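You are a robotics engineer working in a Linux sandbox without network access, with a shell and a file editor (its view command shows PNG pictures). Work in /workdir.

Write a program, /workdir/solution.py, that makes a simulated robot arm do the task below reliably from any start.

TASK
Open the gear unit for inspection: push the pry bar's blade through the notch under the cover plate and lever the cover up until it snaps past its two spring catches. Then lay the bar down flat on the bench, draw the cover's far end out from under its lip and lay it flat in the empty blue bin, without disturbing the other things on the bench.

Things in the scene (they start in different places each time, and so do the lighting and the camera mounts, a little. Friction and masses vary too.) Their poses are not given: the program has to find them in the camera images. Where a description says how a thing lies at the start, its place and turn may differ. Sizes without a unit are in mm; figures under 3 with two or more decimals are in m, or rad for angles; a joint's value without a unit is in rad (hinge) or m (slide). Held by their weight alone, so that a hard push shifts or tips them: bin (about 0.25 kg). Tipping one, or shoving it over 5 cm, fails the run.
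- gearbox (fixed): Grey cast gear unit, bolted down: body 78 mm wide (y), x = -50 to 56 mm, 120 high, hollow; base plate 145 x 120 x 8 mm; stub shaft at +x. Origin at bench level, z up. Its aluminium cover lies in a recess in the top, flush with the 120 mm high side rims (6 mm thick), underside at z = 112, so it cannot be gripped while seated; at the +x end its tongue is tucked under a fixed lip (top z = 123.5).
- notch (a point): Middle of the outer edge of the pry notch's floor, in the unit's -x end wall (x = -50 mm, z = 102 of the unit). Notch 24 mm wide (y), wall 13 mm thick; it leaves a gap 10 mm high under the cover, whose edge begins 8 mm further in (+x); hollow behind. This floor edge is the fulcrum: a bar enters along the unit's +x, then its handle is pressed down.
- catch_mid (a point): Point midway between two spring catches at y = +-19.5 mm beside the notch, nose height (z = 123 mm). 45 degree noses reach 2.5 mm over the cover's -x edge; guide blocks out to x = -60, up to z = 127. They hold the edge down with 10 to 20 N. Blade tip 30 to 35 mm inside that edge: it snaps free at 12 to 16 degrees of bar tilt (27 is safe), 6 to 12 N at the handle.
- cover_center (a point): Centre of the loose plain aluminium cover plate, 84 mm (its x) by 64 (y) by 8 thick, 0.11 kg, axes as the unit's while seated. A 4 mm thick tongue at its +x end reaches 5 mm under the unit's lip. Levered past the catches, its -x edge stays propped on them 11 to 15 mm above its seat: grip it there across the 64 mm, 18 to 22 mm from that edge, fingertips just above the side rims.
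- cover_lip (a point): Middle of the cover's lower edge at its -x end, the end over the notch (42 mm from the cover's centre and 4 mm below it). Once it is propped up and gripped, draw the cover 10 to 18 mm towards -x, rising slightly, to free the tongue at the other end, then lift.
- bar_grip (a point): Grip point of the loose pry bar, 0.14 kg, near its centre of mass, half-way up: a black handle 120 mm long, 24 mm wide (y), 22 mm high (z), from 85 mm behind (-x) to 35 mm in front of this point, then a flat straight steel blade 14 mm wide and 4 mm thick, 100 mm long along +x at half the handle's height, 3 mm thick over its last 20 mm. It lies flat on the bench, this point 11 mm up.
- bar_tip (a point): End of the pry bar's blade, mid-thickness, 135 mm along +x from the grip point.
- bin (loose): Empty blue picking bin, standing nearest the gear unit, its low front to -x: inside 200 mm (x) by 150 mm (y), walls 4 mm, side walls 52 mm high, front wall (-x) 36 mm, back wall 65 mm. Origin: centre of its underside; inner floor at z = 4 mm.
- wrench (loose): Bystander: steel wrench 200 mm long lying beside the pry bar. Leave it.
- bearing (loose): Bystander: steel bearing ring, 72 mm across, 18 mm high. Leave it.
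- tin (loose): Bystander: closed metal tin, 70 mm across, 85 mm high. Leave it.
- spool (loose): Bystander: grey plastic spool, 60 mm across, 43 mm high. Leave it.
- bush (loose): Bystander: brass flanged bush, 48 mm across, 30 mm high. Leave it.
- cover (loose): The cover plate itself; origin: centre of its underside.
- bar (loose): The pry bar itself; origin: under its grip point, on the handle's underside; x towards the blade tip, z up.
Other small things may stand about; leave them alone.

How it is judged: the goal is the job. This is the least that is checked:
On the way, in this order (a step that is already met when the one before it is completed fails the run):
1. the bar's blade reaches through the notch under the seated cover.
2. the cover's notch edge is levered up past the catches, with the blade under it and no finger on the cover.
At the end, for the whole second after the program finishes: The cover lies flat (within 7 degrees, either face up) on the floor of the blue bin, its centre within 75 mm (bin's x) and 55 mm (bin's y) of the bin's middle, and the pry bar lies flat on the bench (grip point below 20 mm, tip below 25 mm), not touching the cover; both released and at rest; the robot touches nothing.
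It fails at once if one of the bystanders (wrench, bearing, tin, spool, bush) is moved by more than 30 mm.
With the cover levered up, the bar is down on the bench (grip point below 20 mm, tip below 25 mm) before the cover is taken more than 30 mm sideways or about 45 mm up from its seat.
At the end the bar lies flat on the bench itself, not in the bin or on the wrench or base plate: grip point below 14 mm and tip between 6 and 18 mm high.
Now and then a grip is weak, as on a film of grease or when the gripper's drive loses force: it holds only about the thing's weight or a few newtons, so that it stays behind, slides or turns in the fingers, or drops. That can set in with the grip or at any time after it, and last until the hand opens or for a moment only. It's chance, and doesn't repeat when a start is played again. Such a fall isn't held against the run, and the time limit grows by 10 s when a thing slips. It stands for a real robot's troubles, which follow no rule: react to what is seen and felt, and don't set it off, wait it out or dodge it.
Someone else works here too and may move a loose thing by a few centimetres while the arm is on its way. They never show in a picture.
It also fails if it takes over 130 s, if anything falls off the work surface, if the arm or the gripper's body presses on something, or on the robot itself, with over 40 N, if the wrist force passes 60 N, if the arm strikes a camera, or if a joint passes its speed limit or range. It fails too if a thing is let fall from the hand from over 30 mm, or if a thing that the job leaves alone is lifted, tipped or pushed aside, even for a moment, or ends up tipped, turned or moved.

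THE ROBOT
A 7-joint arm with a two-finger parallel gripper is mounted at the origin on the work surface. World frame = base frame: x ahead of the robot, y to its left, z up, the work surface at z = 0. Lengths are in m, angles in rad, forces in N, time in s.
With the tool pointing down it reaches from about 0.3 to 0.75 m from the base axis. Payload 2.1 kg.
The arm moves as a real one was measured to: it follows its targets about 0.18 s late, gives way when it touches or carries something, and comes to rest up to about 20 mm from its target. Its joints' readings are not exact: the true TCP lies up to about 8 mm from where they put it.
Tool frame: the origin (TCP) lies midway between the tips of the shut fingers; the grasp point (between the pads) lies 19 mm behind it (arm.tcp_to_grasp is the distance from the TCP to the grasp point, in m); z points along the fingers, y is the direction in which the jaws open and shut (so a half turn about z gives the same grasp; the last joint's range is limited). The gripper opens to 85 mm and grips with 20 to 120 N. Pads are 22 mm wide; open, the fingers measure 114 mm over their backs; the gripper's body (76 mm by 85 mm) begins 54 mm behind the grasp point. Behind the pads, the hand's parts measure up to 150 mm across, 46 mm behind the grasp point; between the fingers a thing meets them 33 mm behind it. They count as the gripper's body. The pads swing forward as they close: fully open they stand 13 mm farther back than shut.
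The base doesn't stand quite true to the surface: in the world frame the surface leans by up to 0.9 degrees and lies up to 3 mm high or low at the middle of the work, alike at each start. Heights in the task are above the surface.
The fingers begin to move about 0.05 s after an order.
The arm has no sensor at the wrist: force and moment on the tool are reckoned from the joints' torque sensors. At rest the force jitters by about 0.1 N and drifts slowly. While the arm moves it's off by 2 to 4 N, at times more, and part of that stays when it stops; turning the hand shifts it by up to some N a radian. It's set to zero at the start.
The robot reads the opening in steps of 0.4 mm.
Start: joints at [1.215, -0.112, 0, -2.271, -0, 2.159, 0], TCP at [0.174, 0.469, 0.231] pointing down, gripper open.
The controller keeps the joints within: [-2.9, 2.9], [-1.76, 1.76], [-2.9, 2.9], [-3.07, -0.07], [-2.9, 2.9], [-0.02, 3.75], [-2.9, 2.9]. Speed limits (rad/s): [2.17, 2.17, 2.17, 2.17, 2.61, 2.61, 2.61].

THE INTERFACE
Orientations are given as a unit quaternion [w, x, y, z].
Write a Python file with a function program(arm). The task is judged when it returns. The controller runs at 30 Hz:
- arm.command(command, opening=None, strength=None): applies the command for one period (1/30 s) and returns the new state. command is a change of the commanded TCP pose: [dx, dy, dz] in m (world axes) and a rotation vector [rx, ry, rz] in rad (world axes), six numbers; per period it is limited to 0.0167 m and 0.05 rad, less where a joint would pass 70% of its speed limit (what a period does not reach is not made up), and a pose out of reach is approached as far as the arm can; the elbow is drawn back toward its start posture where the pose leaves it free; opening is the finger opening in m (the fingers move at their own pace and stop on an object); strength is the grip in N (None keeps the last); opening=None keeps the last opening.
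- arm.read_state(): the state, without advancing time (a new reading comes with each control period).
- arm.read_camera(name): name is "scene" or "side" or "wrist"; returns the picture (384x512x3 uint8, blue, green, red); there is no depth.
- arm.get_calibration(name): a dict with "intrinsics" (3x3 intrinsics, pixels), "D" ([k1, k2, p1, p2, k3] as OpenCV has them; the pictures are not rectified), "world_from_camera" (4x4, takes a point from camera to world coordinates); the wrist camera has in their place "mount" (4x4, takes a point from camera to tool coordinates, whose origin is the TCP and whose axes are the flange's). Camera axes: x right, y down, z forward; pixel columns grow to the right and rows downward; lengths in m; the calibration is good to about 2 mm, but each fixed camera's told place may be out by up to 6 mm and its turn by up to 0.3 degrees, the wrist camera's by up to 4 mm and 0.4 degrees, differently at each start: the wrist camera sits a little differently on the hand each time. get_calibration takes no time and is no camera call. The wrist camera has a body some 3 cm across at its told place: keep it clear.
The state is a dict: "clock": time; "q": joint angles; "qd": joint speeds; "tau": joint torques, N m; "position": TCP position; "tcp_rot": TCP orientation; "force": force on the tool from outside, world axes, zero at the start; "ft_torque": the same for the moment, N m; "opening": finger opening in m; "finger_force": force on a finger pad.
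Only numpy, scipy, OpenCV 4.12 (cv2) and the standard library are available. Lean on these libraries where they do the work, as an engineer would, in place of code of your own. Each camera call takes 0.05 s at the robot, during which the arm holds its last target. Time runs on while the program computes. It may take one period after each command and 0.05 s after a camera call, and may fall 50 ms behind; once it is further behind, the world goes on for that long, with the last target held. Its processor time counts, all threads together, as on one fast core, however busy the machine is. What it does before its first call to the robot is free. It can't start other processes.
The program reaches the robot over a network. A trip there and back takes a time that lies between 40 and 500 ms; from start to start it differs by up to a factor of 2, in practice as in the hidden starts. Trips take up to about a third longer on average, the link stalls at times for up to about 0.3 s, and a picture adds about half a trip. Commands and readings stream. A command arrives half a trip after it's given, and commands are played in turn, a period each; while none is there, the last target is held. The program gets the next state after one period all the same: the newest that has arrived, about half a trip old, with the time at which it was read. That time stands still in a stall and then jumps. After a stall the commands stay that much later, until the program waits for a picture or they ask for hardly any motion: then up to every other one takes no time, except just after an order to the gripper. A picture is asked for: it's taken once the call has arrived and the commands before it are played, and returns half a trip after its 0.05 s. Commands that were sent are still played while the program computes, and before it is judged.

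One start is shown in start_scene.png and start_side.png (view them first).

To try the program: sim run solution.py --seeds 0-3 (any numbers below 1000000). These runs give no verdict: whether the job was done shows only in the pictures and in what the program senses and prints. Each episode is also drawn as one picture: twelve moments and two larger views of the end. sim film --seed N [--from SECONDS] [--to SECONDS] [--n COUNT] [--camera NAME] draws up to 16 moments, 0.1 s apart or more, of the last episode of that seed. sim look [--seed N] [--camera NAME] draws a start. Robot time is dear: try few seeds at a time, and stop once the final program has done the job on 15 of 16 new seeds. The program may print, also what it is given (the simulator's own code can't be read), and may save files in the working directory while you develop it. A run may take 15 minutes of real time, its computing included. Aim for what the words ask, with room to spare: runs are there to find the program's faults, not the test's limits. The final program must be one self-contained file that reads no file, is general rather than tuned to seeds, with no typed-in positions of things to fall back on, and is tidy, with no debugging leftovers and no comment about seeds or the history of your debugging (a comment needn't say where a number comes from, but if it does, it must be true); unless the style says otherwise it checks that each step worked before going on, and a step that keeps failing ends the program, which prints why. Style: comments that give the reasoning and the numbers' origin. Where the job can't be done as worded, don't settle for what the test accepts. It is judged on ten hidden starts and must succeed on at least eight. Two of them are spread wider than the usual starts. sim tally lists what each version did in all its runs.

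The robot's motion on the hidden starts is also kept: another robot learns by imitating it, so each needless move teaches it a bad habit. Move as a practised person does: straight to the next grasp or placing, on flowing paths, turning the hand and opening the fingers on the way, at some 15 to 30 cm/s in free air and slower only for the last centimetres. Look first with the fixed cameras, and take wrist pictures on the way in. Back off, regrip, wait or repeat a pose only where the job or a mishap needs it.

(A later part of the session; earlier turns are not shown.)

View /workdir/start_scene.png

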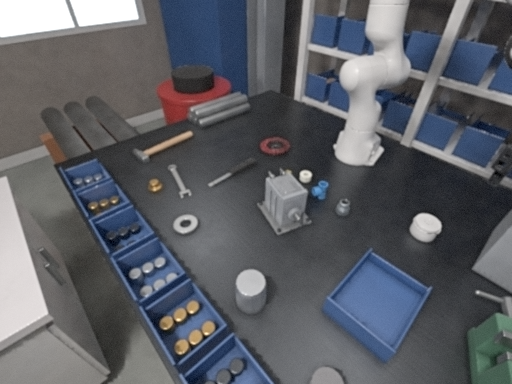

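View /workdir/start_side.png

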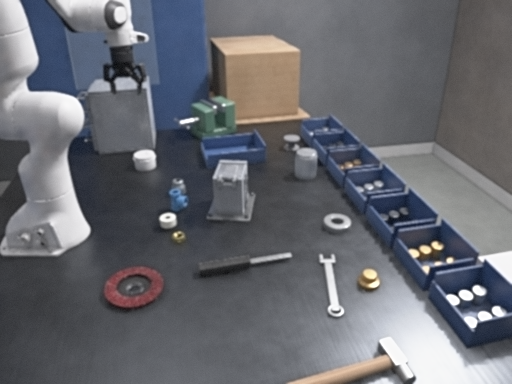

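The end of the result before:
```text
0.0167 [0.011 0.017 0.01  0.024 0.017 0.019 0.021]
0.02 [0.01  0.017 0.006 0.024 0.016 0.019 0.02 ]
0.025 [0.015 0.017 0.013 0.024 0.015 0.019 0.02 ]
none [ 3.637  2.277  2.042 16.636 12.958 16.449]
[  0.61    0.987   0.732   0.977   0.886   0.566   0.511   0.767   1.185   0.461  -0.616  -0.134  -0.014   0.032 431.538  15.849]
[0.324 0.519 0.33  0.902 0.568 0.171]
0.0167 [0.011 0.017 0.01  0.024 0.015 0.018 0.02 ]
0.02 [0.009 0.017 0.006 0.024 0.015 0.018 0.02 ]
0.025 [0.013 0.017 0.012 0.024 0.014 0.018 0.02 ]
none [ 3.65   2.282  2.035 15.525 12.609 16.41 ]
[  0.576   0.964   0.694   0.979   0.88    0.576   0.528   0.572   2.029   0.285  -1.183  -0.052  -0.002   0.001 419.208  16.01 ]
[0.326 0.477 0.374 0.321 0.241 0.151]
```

```bash
cd /workdir; rm data/g_*; cat > grab.py <<'E'
import numpy as np, cv2, pickle, time, os
def program(arm):
    s=arm.read_state()
    d={'s':s}
    for n in ('scene','side','wrist'):
        d[n]=arm.read_camera(n); d[n+'_c']=arm.get_calibration(n)
    f='data/tmp_%d.pkl'%int(d['scene'].sum());pickle.dump(d,open(f,'wb'));print('FILE',f)
E
sim run grab.py --seeds 0-35 | awk '/^seed .*ran/{s=$2+0} /FILE/{printf "mv %s data/g_%03d.pkl\n",$2,s}' | sh; ls data | wc -l
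cat > ov.py <<'E'
import pickle,cv2,numpy as np
from scipy.spatial.transform import Rotation as Ro
log,pics=pickle.load(open('data/exp1.pkl','rb'))
out=[]
for k in (2,4,5):
    n,im,a,b,c=pics[k];T=np.eye(4);T[:3,:3]=Ro.from_quat(np.roll(b['tcp_rot'],-1)).as_matrix();T[:3,3]=b['position'];T=T@c['mount']
    x0,y0={2:(200,50),4:(170,0),5:(220,20)}[k]
    z=cv2.resize(im[y0:y0+210,x0:x0+160],None,fx=4,fy=4,interpolation=cv2.INTER_CUBIC);out.append(z)
cv2.imwrite('o.png',np.hstack(out))
fs=[pickle.load(open('data/g_%03d.pkl'%i,'rb'))['wrist'] for i in (0,3,4,8)]
cv2.imwrite('o2.png',np.vstack([cv2.resize((255*(f[235:335,110:430]/255.)**.6).astype('u1'),None,fx=4,fy=4,interpolation=2) for f in fs]))
E
python3 ov.py
```

View /workdir/o.png

View /workdir/o2.png

```text
39
```

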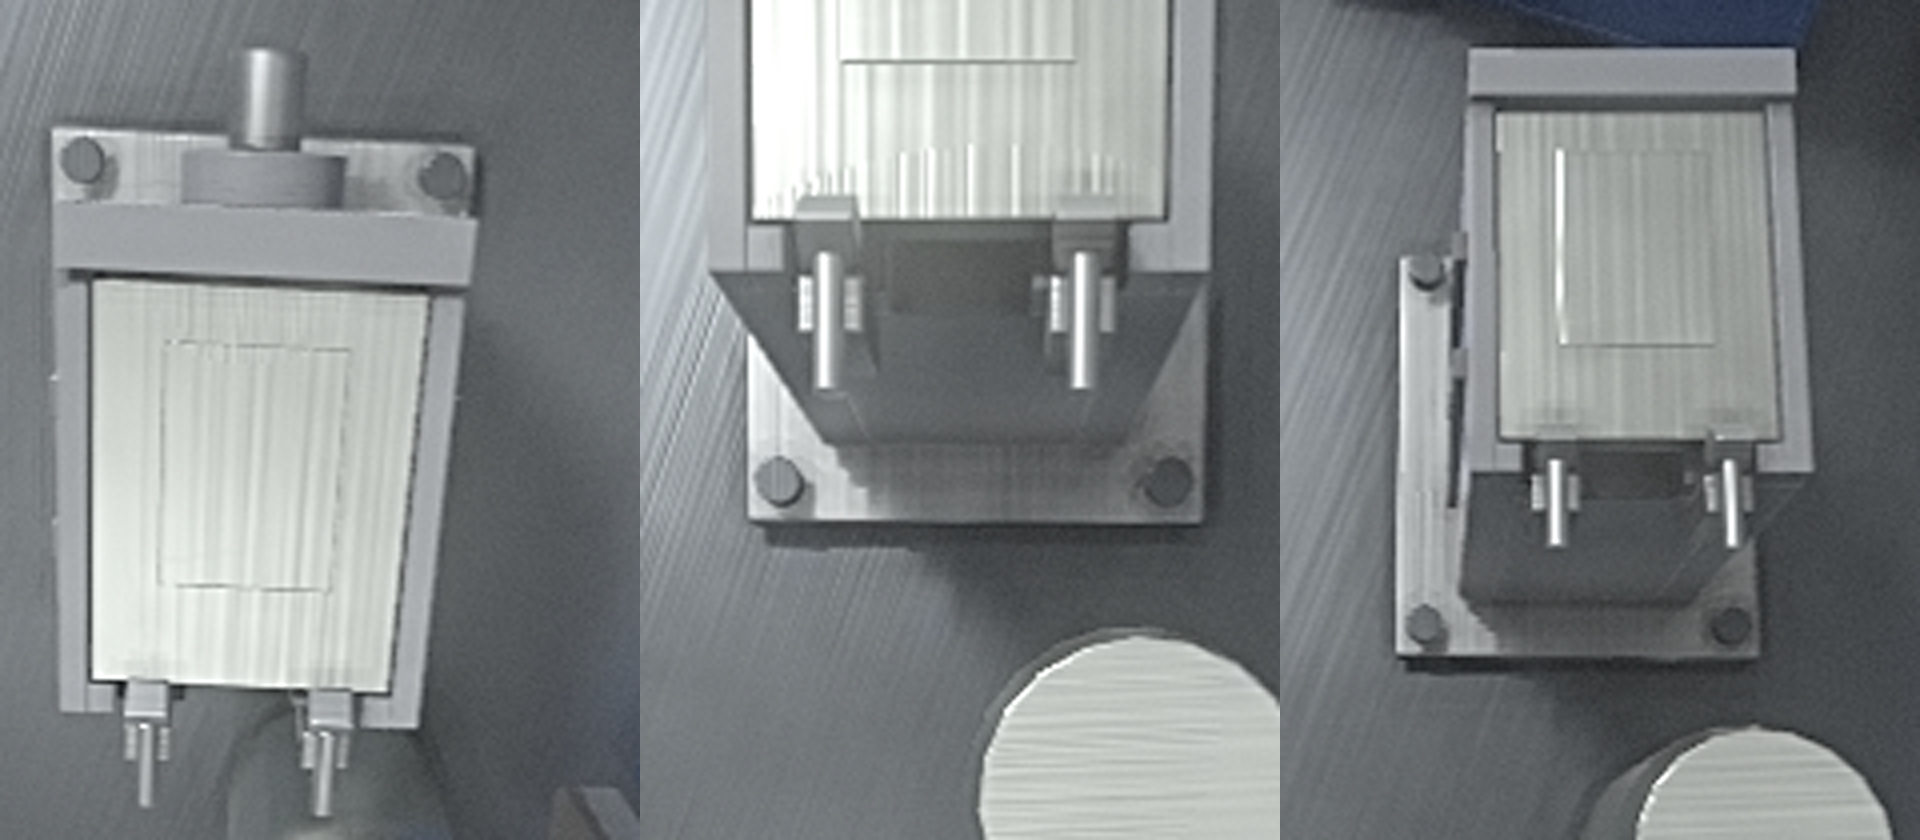

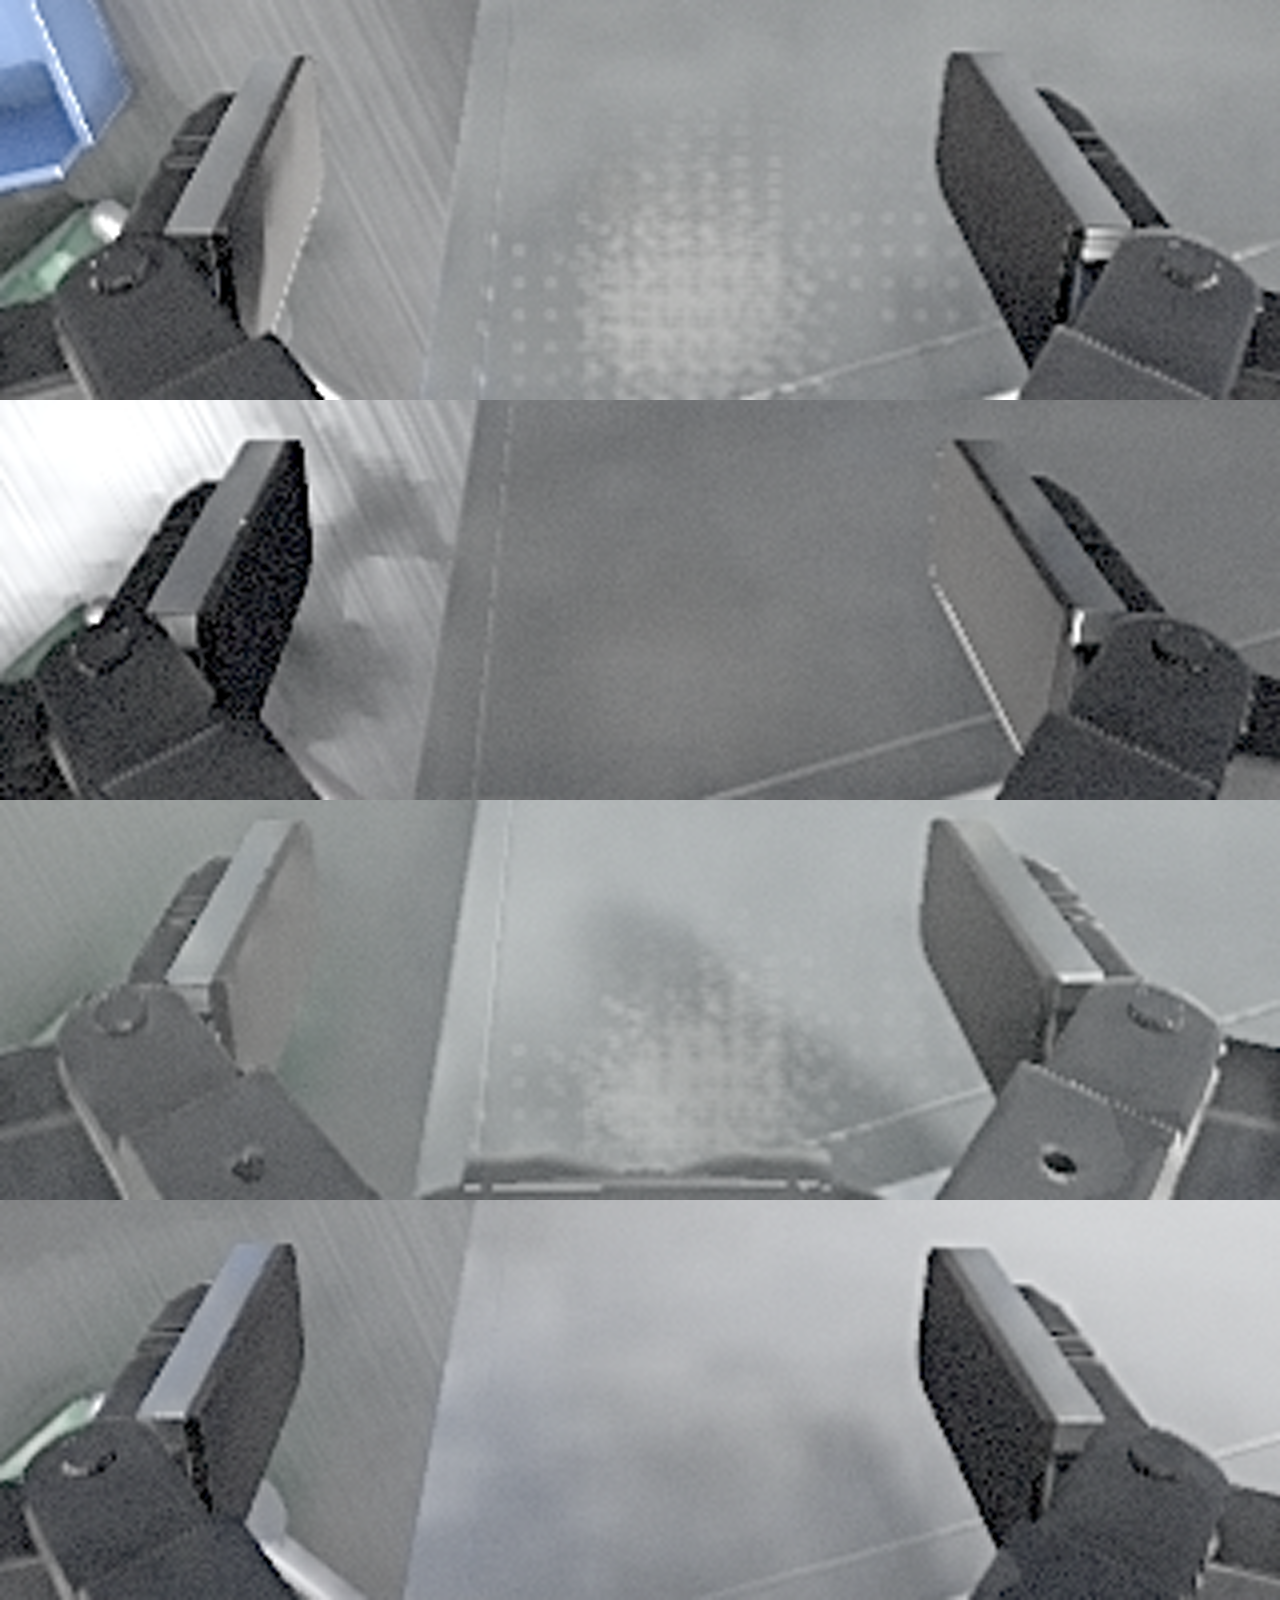

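```bash
cd /workdir; mkdir -p src; cat > src/a_head.py <<'E'
from collections import deque

import cv2
import numpy as np
from scipy.spatial.transform import Rotation

cv2.setNumThreads(1)  # all threads are charged to the robot's clock, so more gain nothing

MM = 1e-3
DEG = np.pi / 180
DT = 1 / 30


class Failure(Exception):
    """A step that cannot be made to work; its text is printed as the reason for stopping."""


# ---------------------------------------------------------------- poses (4x4 matrices)

def pose(p=(0, 0, 0), rotvec=(0, 0, 0)):
    T = np.eye(4)
    T[:3, :3] = cv2.Rodrigues(np.array(rotvec, float))[0]
    T[:3, 3] = p
    return T


def shift(x=0.0, y=0.0, z=0.0):
    return pose((x, y, z))


def pitch(angle):
    """Turn about y that raises the +x end."""
    return pose(rotvec=(0, -angle, 0))


def turn(angle):
    return pose(rotvec=(0, 0, angle))


def inv(T):
    out = np.eye(4)
    out[:3, :3] = T[:3, :3].T
    out[:3, 3] = -T[:3, :3].T @ T[:3, 3]
    return out


def apply(T, points):
    return np.asarray(points, float) @ T[:3, :3].T + T[:3, 3]


def difference(A, B):
    """Shift and rotation vector, in world axes, that take pose B to pose A."""
    return np.r_[A[:3, 3] - B[:3, 3], Rotation.from_matrix(A[:3, :3] @ B[:3, :3].T).as_rotvec()]


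def moved(T, delta):
    """Pose T after a shift and a rotation about its own origin, both in world axes."""
    out = pose(T[:3, 3] + delta[:3], delta[3:])
    out[:3, :3] = out[:3, :3] @ T[:3, :3]
    return out


def heading(T):
    return np.arctan2(T[1, 0], T[0, 0])


def elevation(T):
    """Angle by which the x axis points up."""
    return np.arcsin(T[2, 0])


def wrap(angle):
    return (angle + np.pi) % (2 * np.pi) - np.pi


def level(T):
    """The same place and heading, without tilt."""
    return shift(*T[:3, 3]) @ turn(heading(T))

E
cat > src/b_vision.py <<'E'

# ---------------------------------------------------------------- shapes

class Shape:
    """Straight edges to look for in pictures, and the boxes that may hide them (given in mm).

    An edge is (start, end) or (start, end, point on its brighter side)."""

    def __init__(self, edges, boxes=(), piece=12):
        ends, bright = [], []
        for a, b, *side in edges:
            cuts = np.linspace(a, b, max(1, round(np.linalg.norm(np.subtract(a, b)) / piece)) + 1)
            ends += zip(cuts[:-1], cuts[1:])
            bright += [side[0] if side else [np.nan] * 3] * (len(cuts) - 1)
        self.ends = np.array(ends) * MM
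        self.middles = self.ends.mean(1)
        self.bright = np.array(bright) * MM
        self.boxes = np.reshape(boxes, (-1, 2, 3)) * MM

    def visible(self, eye):
        """Which edge pieces are seen from this point of the shape's frame (slab test of each ray)."""
        ray = (eye - self.middles)[:, None] + 1e-12
        inset = 0.2 * MM  # so that a box does not hide its own near edges
        t0 = (self.boxes[:, 0] + inset - self.middles[:, None]) / ray
        t1 = (self.boxes[:, 1] - inset - self.middles[:, None]) / ray
        enter, leave = np.minimum(t0, t1).max(2), np.maximum(t0, t1).min(2)
        return ~((enter < leave) & (leave > 0)).any(1)


def rectangle(x0, x1, half_width, z):
    corners = [(x0, -half_width, z), (x1, -half_width, z), (x1, half_width, z), (x0, half_width, z)]
    return list(zip(corners, corners[1:] + corners[:1]))


def mirrored(*edges):
    """These edges and their mirror images in y."""
    return list(edges) + [tuple((x, -y, z) for x, y, z in edge) for edge in edges]


def cover_outline(z):
    """Top edges of the cover, brighter than the gap round it; the catches hide y = 14 to 25 mm."""
    inside = (0, 0, z)
    return mirrored(((-41, 32, z), (41, 32, z), inside), ((-42, 25, z), (-42, 32, z), inside),
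                    ((-42, 0, z), (-42, 13, z), inside))


# Sizes are the task's, except those marked as measured in wrist pictures.
PLATE_X = (-72.5, 72.5)  # measured
LIP_X = 44  # measured
HOUSING_EDGES = (
    mirrored(((-50, 39, 120), (42, 39, 120)), ((-50, 26, 120), (-50, 39, 120)),
             ((LIP_X, 39, 123.5), (56, 39, 123.5)), ((-50, 39, 12), (-50, 39, 120)),
             ((56, 39, 12), (56, 39, 120)))
    + [((56, -39, 123.5), (56, 39, 123.5))] + rectangle(*PLATE_X, 60, 8))
HOUSING_BOX = [((-50, -39, 0), (56, 39, 120))]
HOUSING = Shape(HOUSING_EDGES, HOUSING_BOX)
GEARBOX = Shape(HOUSING_EDGES + cover_outline(120), HOUSING_BOX)
COVER = Shape(cover_outline(8) + [((42, -32, 8), (42, 32, 8), (0, 0, 8))])
BAR = Shape(
    rectangle(-85, 35, 12, 22) + mirrored(((-85, 12, 0), (35, 12, 0)), ((38, 7, 13), (135, 7, 13)))
    + [((135, -7, 12.5), (135, 7, 12.5))], [((-85, -12, 0), (35, 12, 22))])
BIN = Shape(
    mirrored(((-104, 79, 52), (104, 79, 52))) + rectangle(-104, 104, 79, 0)
    + [((-104, -79, 36), (-104, 79, 36)), ((104, -79, 65), (104, 79, 65))],
    [((-104, -79, 0), (104, 79, 36))], piece=20)
TIN_RADIUS, TIN_HEIGHT = 35 * MM, 85 * MM
_RIM = [(35 * np.cos(a), 35 * np.sin(a), 85) for a in np.linspace(0, 2 * np.pi, 19)]
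TIN = Shape(list(zip(_RIM, _RIM[1:])))
# The fully open pads in the tool frame: 22 mm wide, tips 13 mm behind the TCP.
PADS = Shape(mirrored(
    ((-11, 42.7, -13), (11, 42.7, -13)), ((11, 42.7, -13), (11, 42.7, -40)),
    ((-11, 43.5, -13), (-11, 50, -13)), ((-11, 50.2, -13), (-11, 50.2, -50))), piece=7)


# ---------------------------------------------------------------- pictures

class View:
    """An undistorted picture and the pose of the camera that took it."""

    def __init__(self, picture, calibration, camera):
        self.K = calibration["intrinsics"]
        self.camera = camera
        self.eye = camera[:3, 3]
        bgr = cv2.undistort(picture, self.K, calibration["D"]).astype(np.float32)
        # Log brightness and two log colour ratios: steps in them do not depend on how
        # strong the light is. Colour is noisier, so it is blurred more.
        self.grey = cv2.transform(bgr, np.full((1, 3), 1 / 3))
        b, g, r = cv2.split(cv2.log(cv2.GaussianBlur(bgr, (0, 0), 0.9) + 25))
        self.image = cv2.merge([cv2.log(self.grey + 25), 1.5 * (b - r), g - 0.5 * (b + r)])

    def project(self, points):
        p = apply(inv(self.camera), points) @ self.K.T
        return p[..., :2] / np.maximum(p[..., 2:], 1e-3)

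    def inside(self, uv, margin=4):
        return ((uv > margin) & (uv < np.array(self.grey.shape[::-1]) - 1 - margin)).all(-1)

    def sample(self, uv, image=None):
        uv = np.float32(uv)
        out = cv2.remap(self.image if image is None else image, uv.reshape(len(uv), -1, 2), None,
                        cv2.INTER_LINEAR, borderMode=cv2.BORDER_REPLICATE)
        return out.reshape(*uv.shape[:-1], -1)

    def from_above(self, frame, cell, size):
        """The picture laid onto the xy plane of a frame, in square cells from its origin."""
        H = self.K @ (inv(self.camera) @ frame)[:3, [0, 1, 3]] @ np.diag([cell, cell, 1])
        return cv2.warpPerspective(self.image, H, size, flags=cv2.INTER_LINEAR | cv2.WARP_INVERSE_MAP,
                                   borderMode=cv2.BORDER_REPLICATE)


def search(views, shape, frame, reach, yaws, cell, count=1, slack=0.0, channels=slice(None)):
    """Best poses of a shape standing on the frame's xy plane, within `reach` (x, y) of its origin.

    Each horizontal edge piece votes with the oriented contrast of the picture laid onto its
    height. Views may disagree by `slack`, for their calibration errors."""
    along = shape.ends[:, 1] - shape.ends[:, 0]
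    flat = np.abs(along[:, 2]) < 1e-6
    heights = np.round(shape.middles[:, 2] / (4 * MM)) * 4 * MM
    pad = int(np.linalg.norm(shape.middles[:, :2], axis=1).max() / cell) + 2
    nx, ny = (2 * int(r / cell) + 1 for r in reach)
    corner = -cell * np.array([nx // 2, ny // 2])
    total = np.zeros((len(yaws), ny, nx), np.float32)
    bins = 24
    for view in views:
        gradients, contrast = {}, {}
        for z in set(heights[flat]):
            plane = frame @ shift(*(corner - pad * cell), shape.middles[heights == z, 2].mean())
            top = view.from_above(plane, cell, (nx + 2 * pad, ny + 2 * pad))[..., channels]
            gx, gy = (np.atleast_3d(cv2.Sobel(top, -1, *d, scale=1 / 4)) for d in ((1, 0), (0, 1)))
            xx, xy, yy = (np.einsum("ijk,ijk->ij", a, b) for a, b in ((gx, gx), (gx, gy), (gy, gy)))
            # Saturating, so that a faint edge counts nearly as much as a glaring one.
            scale = xx + yy + 0.12 ** 2
            gradients[z] = (yy - xx) / scale, -2 * xy / scale
        for k, yaw in enumerate(yaws):
            R = turn(yaw)
            seen = flat & shape.visible(apply(inv(frame @ R), view.eye))
            offsets = np.rint(apply(R, shape.middles[seen])[:, :2] / cell).astype(int) + pad
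            angles = np.rint((np.arctan2(along[seen, 1], along[seen, 0]) + yaw) * bins / np.pi)
            votes = np.zeros((ny, nx), np.float32)
            for (i, j), z, a in zip(offsets, heights[seen], angles % bins):
                if (z, a) not in contrast:
                    c, s = gradients[z]
                    double = 2 * np.pi * a / bins
                    contrast[z, a] = cv2.addWeighted(c, np.cos(double), s, np.sin(double), 0)
                votes += contrast[z, a][j:j + ny, i:i + nx]
            width = 2 * round(slack / cell) + 1
            votes = 0.8 * cv2.dilate(votes, np.ones((width, width))) + 0.2 * votes
            total[k] += votes / max(seen.sum(), 1)
    found = []
    near = max(2, int(12 * MM / cell))
    for _ in range(count):
        k, j, i = np.unravel_index(total.argmax(), total.shape)
        found.append(frame @ shift(*(corner + cell * np.array([i, j]))) @ turn(yaws[k]))
        alike = np.abs(wrap(yaws - yaws[k])) < 20 * DEG
        total[alike, max(j - near, 0):j + near + 1, max(i - near, 0):i + near + 1] = -1
    return found


def measure_edges(view, shape, T, span):
    """Look across each visible edge piece, `span` pixels either way, for its edge in the picture.

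    Returns the pieces' middles, their normals in the picture, the offsets found and weights."""
    ends = view.project(apply(T, shape.ends))
    length = np.linalg.norm(ends[:, 1] - ends[:, 0], axis=1)
    use = shape.visible(apply(inv(T), view.eye)) & view.inside(ends).all(1) & (length > 1)
    if not use.any():
        return np.zeros((0, 3)), np.zeros((0, 2)), np.zeros(0), np.zeros(0)
    a, b = ends[use, 0], ends[use, 1]
    normal = (b - a)[:, ::-1] * [1, -1] / length[use, None]
    steps = np.arange(-span - 1, span + 1.1, 0.5)
    line = a[:, None] + np.linspace(0.1, 0.9, 7)[:, None] * (b - a)[:, None]
    uv = line[:, :, None] + steps[:, None] * normal[:, None, None]
    profile = view.sample(uv).mean(1)
    step = profile[:, 2:] - profile[:, :-2]
    strength = np.linalg.norm(step, axis=2)
    # An edge lies where plain brightness is steepest; the logarithm would pull it to the dark side.
    grey = np.exp(profile[..., 0])
    slope = strength * (grey[:, 2:] + grey[:, :-2])
    side = np.einsum("ij,ij->i", view.project(apply(T, shape.bright[use])) - a, normal)
    slope[side[:, None] * step[..., 0] < 0] = 0
    left, middle, right = slope[:, :-2], slope[:, 1:-1], slope[:, 2:]
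    quality = strength[:, 1:-1] / (strength[:, 1:-1] + 0.06)
    merit = quality * ((middle > left) & (middle >= right)) * np.exp(-(steps[2:-2] / span) ** 2)
    best = np.arange(len(a)), merit.argmax(1)
    fine = 0.25 * (left - right)[best] / np.minimum((left - 2 * middle + right)[best], -1e-6)
    weight = quality[best] * (merit[best] > 0)
    return shape.middles[use], normal, steps[2:-2][best[1]] + np.clip(fine, -0.25, 0.25), weight


def fit(views, shape, T, spread, spans=(4, 3, 2, 2)):
    """Refine a pose on the edges, by robust Gauss-Newton steps. Returns it and a score of 0 to 1.

    `spread` is how far the first guess may be out, along (mm) and about (degrees) its own axes."""
    start = T
    spread = np.maximum(spread, 1e-4) * np.repeat([MM, DEG], 3)
    score = 0.0
    for span in spans:
        rows, offsets, weights = [], [], []
        for view in views:
            points, normal, offset, weight = measure_edges(view, shape, T, span)
            to_camera = inv(view.camera) @ T
            p = apply(to_camera, points)
            # How each piece moves across itself in the picture when its point moves.
            g = np.c_[normal, -(normal * p[:, :2]).sum(1) / p[:, 2]] * view.K[0, 0] / p[:, 2:]
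            g = g @ to_camera[:3, :3]
            rows.append(np.c_[g, np.cross(points, g)])
            offsets.append(offset)
            weights.append(weight)
        A, offset, weight = np.vstack(rows) * spread, np.concatenate(offsets), np.concatenate(weights)
        if len(offset) < 6:
            return start, 0.0
        so_far = difference(inv(start) @ T, np.eye(4)) / spread
        x = np.zeros(6)
        for tolerance in (span, 0.5 * span, 0.3 * span):
            # Neighbouring pieces share their errors, so each is trusted to only about a pixel.
            w = weight ** 2 / (1 + ((offset - A @ x) / tolerance) ** 2) ** 2
            x = np.linalg.solve(A.T @ (w[:, None] * A) + np.eye(6), A.T @ (w * offset) - so_far)
        T = T @ pose(*np.split(x * spread, 2))
        score = np.mean(weight / (1 + (offset - A @ x) ** 2))
    return T, score

E
cat > dev.py <<'E'
import pickle,glob,time,numpy as np,cv2
exec(open('src/a_head.py').read()+open('src/b_vision.py').read())
np.set_printoptions(linewidth=200,suppress=True,precision=2)
def tool(s): return pose(s['position'],Rotation.from_quat(np.roll(s['tcp_rot'],-1)).as_rotvec())
def draw(view,items,z=2,crop=None,gamma=.8):
    im=cv2.cvtColor(np.uint8(255*(view.grey/255)**gamma),cv2.COLOR_GRAY2BGR)
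    x0=y0=0
    if crop is not None:
        c,r=crop;c=np.clip(view.project(c),r,np.array([512,384])-r).astype(int);x0,y0=c-r;im=im[y0:y0+2*r,x0:x0+2*r]
    im=cv2.resize(im,None,fx=z,fy=z,interpolation=2)
    for k,(sh,T) in enumerate(items):
        e=sh.ends[sh.visible(apply(inv(T),view.eye))];m=e.mean(1,keepdims=True);e=m+(e-m)*.5
        uv=(view.project(apply(T,e))-[x0,y0]+.5)*z-.5
        cv2.polylines(im,list(np.int32(np.clip(uv,-1e4,1e4)*16)),False,[(0,0,255),(0,255,0),(255,255,0),(0,255,255),(255,0,255)][k%5],1,16,4)
    return im
def mont(ims,n,fn='o.png'):
    ims=list(ims)+[ims[0]*0]*(-len(ims)%n);cv2.imwrite(fn,np.vstack([np.hstack(ims[i:i+n]) for i in range(0,len(ims),n)]))
def G(i): return pickle.load(open('data/g_%03d.pkl'%i,'rb'))
def fixed(d): return [View(d[n],d[n+'_c'],d[n+'_c']['world_from_camera']) for n in ('scene','side')]
def show(T): return np.r_[T[:3,3]*1e3,Rotation.from_matrix(T[:3,:3]).as_euler('xyz',degrees=True)]
E
cat > t1.py <<'E'
from dev import *
log,pics=pickle.load(open('data/exp1.pkl','rb'));ims=[]
for k in (1,2,3,4,5):
    n,im,a,b,c=pics[k];v=View(im,c,tool(b)@c['mount']);t=time.time()
    T=search([v],GEARBOX,shift(.656,.156)@turn(110*DEG),(.025,.025),np.arange(-10,11,2.5)*DEG,.0015)[0];t1=time.time()
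    T,s=fit([v],GEARBOX,T,[5,5,8,1,1,3]);print(show(T),s,t1-t,time.time()-t1, show(T@shift(-.05,0,.102))[:3])
    ims.append(draw(v,[(GEARBOX,T)],3,(apply(T,[0,0,.1]),105)))
for k in (7,9):
    n,im,a,b,c=pics[k];v=View(im,c,tool(b)@c['mount']);t=time.time()
    T=search([v],BAR,shift(.42,-.176)@turn(-30*DEG),(.05,.05),np.arange(-30,31,2.5)*DEG,.002)[0];t1=time.time()
    T,s=fit([v],BAR,T,[5,5,8,1,1,3]);print(show(T),s,t1-t,time.time()-t1)
ims.append(draw(v,[(BAR,T)],3,(apply(T,[.03,0,.0]),105)))
mont(ims,3)
ims=[];X=[]
for i in range(36):
    d=G(i);c=d['wrist_c'];v=View(d['wrist'],c,c['mount'])
    T,s=fit([v],PADS,np.eye(4),[3,3,3,0,0,0],(8,6,4,3,2,2));X.append([*show(T)[:3],s]);ims.append(draw(v,[(PADS,T)],3)[700:960,380:1220])
X=np.array(X);print(X.T,X.mean(0),X.std(0));mont(ims[:14],2,'o2.png')
E
python3 t1.py
```

View /workdir/o.png

View /workdir/o2.png

```text
[648.79 152.24   5.26  -1.01  -0.72 108.96] 0.5628139763190454 0.0051229000091552734 0.0036673545837402344 [663.76 103.16 106.61]
[645.47 153.13   6.25  -1.15   0.11 108.88] 0.6604253022959149 0.0045049190521240234 0.002957582473754883 [659.65 105.35 108.32]
[642.63 152.69   3.31  -0.15  -0.25 109.05] 0.6379253711420221 0.004517078399658203 0.0028884410858154297 [658.85 104.92 105.08]
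[641.91 153.15   3.56   0.03  -0.56 108.99] 0.6291298765978038 0.004720926284790039 0.0028188228607177734 [658.55 104.94 105.07]
[640.76 152.07  -1.02   0.09  -0.27 108.92] 0.6690842682059517 0.004548549652099609 0.0031087398529052734 [657.28 104.38 100.75]
[ 423.17 -187.47   -1.47   -0.07   -0.05  -31.5 ] 0.5772974534223649 0.008429765701293945 0.0025751590728759766
[ 426.06 -184.76   -2.52   -0.31   -0.06  -32.03] 0.7184568307632601 0.008835077285766602 0.002602815628051758
[[-0.22  2.2   2.69  0.19  0.   -2.16  0.38  0.38  1.63  0.77  2.89  3.91 -0.68  0.87  2.49  3.8   2.78 -1.7   2.69  1.59  0.4  -0.84  2.23  1.14  1.54  2.43  3.71  0.41 -1.08  2.53  3.05 -1.52
   0.17 -3.01  2.9   1.18]
 [ 0.64  2.54 -1.15 -0.13 -0.29 -0.73 -1.19  1.18  1.42 -1.57  2.45 -1.13  0.27 -1.94 -0.98  0.72  0.71  0.74 -0.44  2.25 -0.27  0.05 -0.66 -0.06  0.    2.35  0.81 -2.2   1.94 -0.44 -0.11 -2.61
   0.67  0.03  1.78  0.57]
 [-4.64 -0.43 -1.71 -1.71  2.33  1.22 -2.12 -0.55 -0.43 -0.45  1.27  0.94 -1.82 -1.03 -0.61  2.27 -1.52 -1.81 -2.1   0.26 -1.13 -0.69  0.86 -1.64 -0.97 -0.47 -0.54  1.28  1.63 -1.9   1.64 -0.39
  -1.19  1.38 -0.04 -0.35]
 [ 0.42  0.64  0.53  0.68  0.49  0.61  0.61  0.65  0.64  0.6   0.62  0.57  0.6   0.62  0.56  0.48  0.58  0.62  0.6   0.58  0.62  0.67  0.64  0.57  0.47  0.62  0.62  0.66  0.63  0.66  0.58  0.56
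   0.66  0.65  0.63  0.41]] [ 1.1   0.15 -0.42  0.59] [1.75 1.3  1.46 0.07]
```

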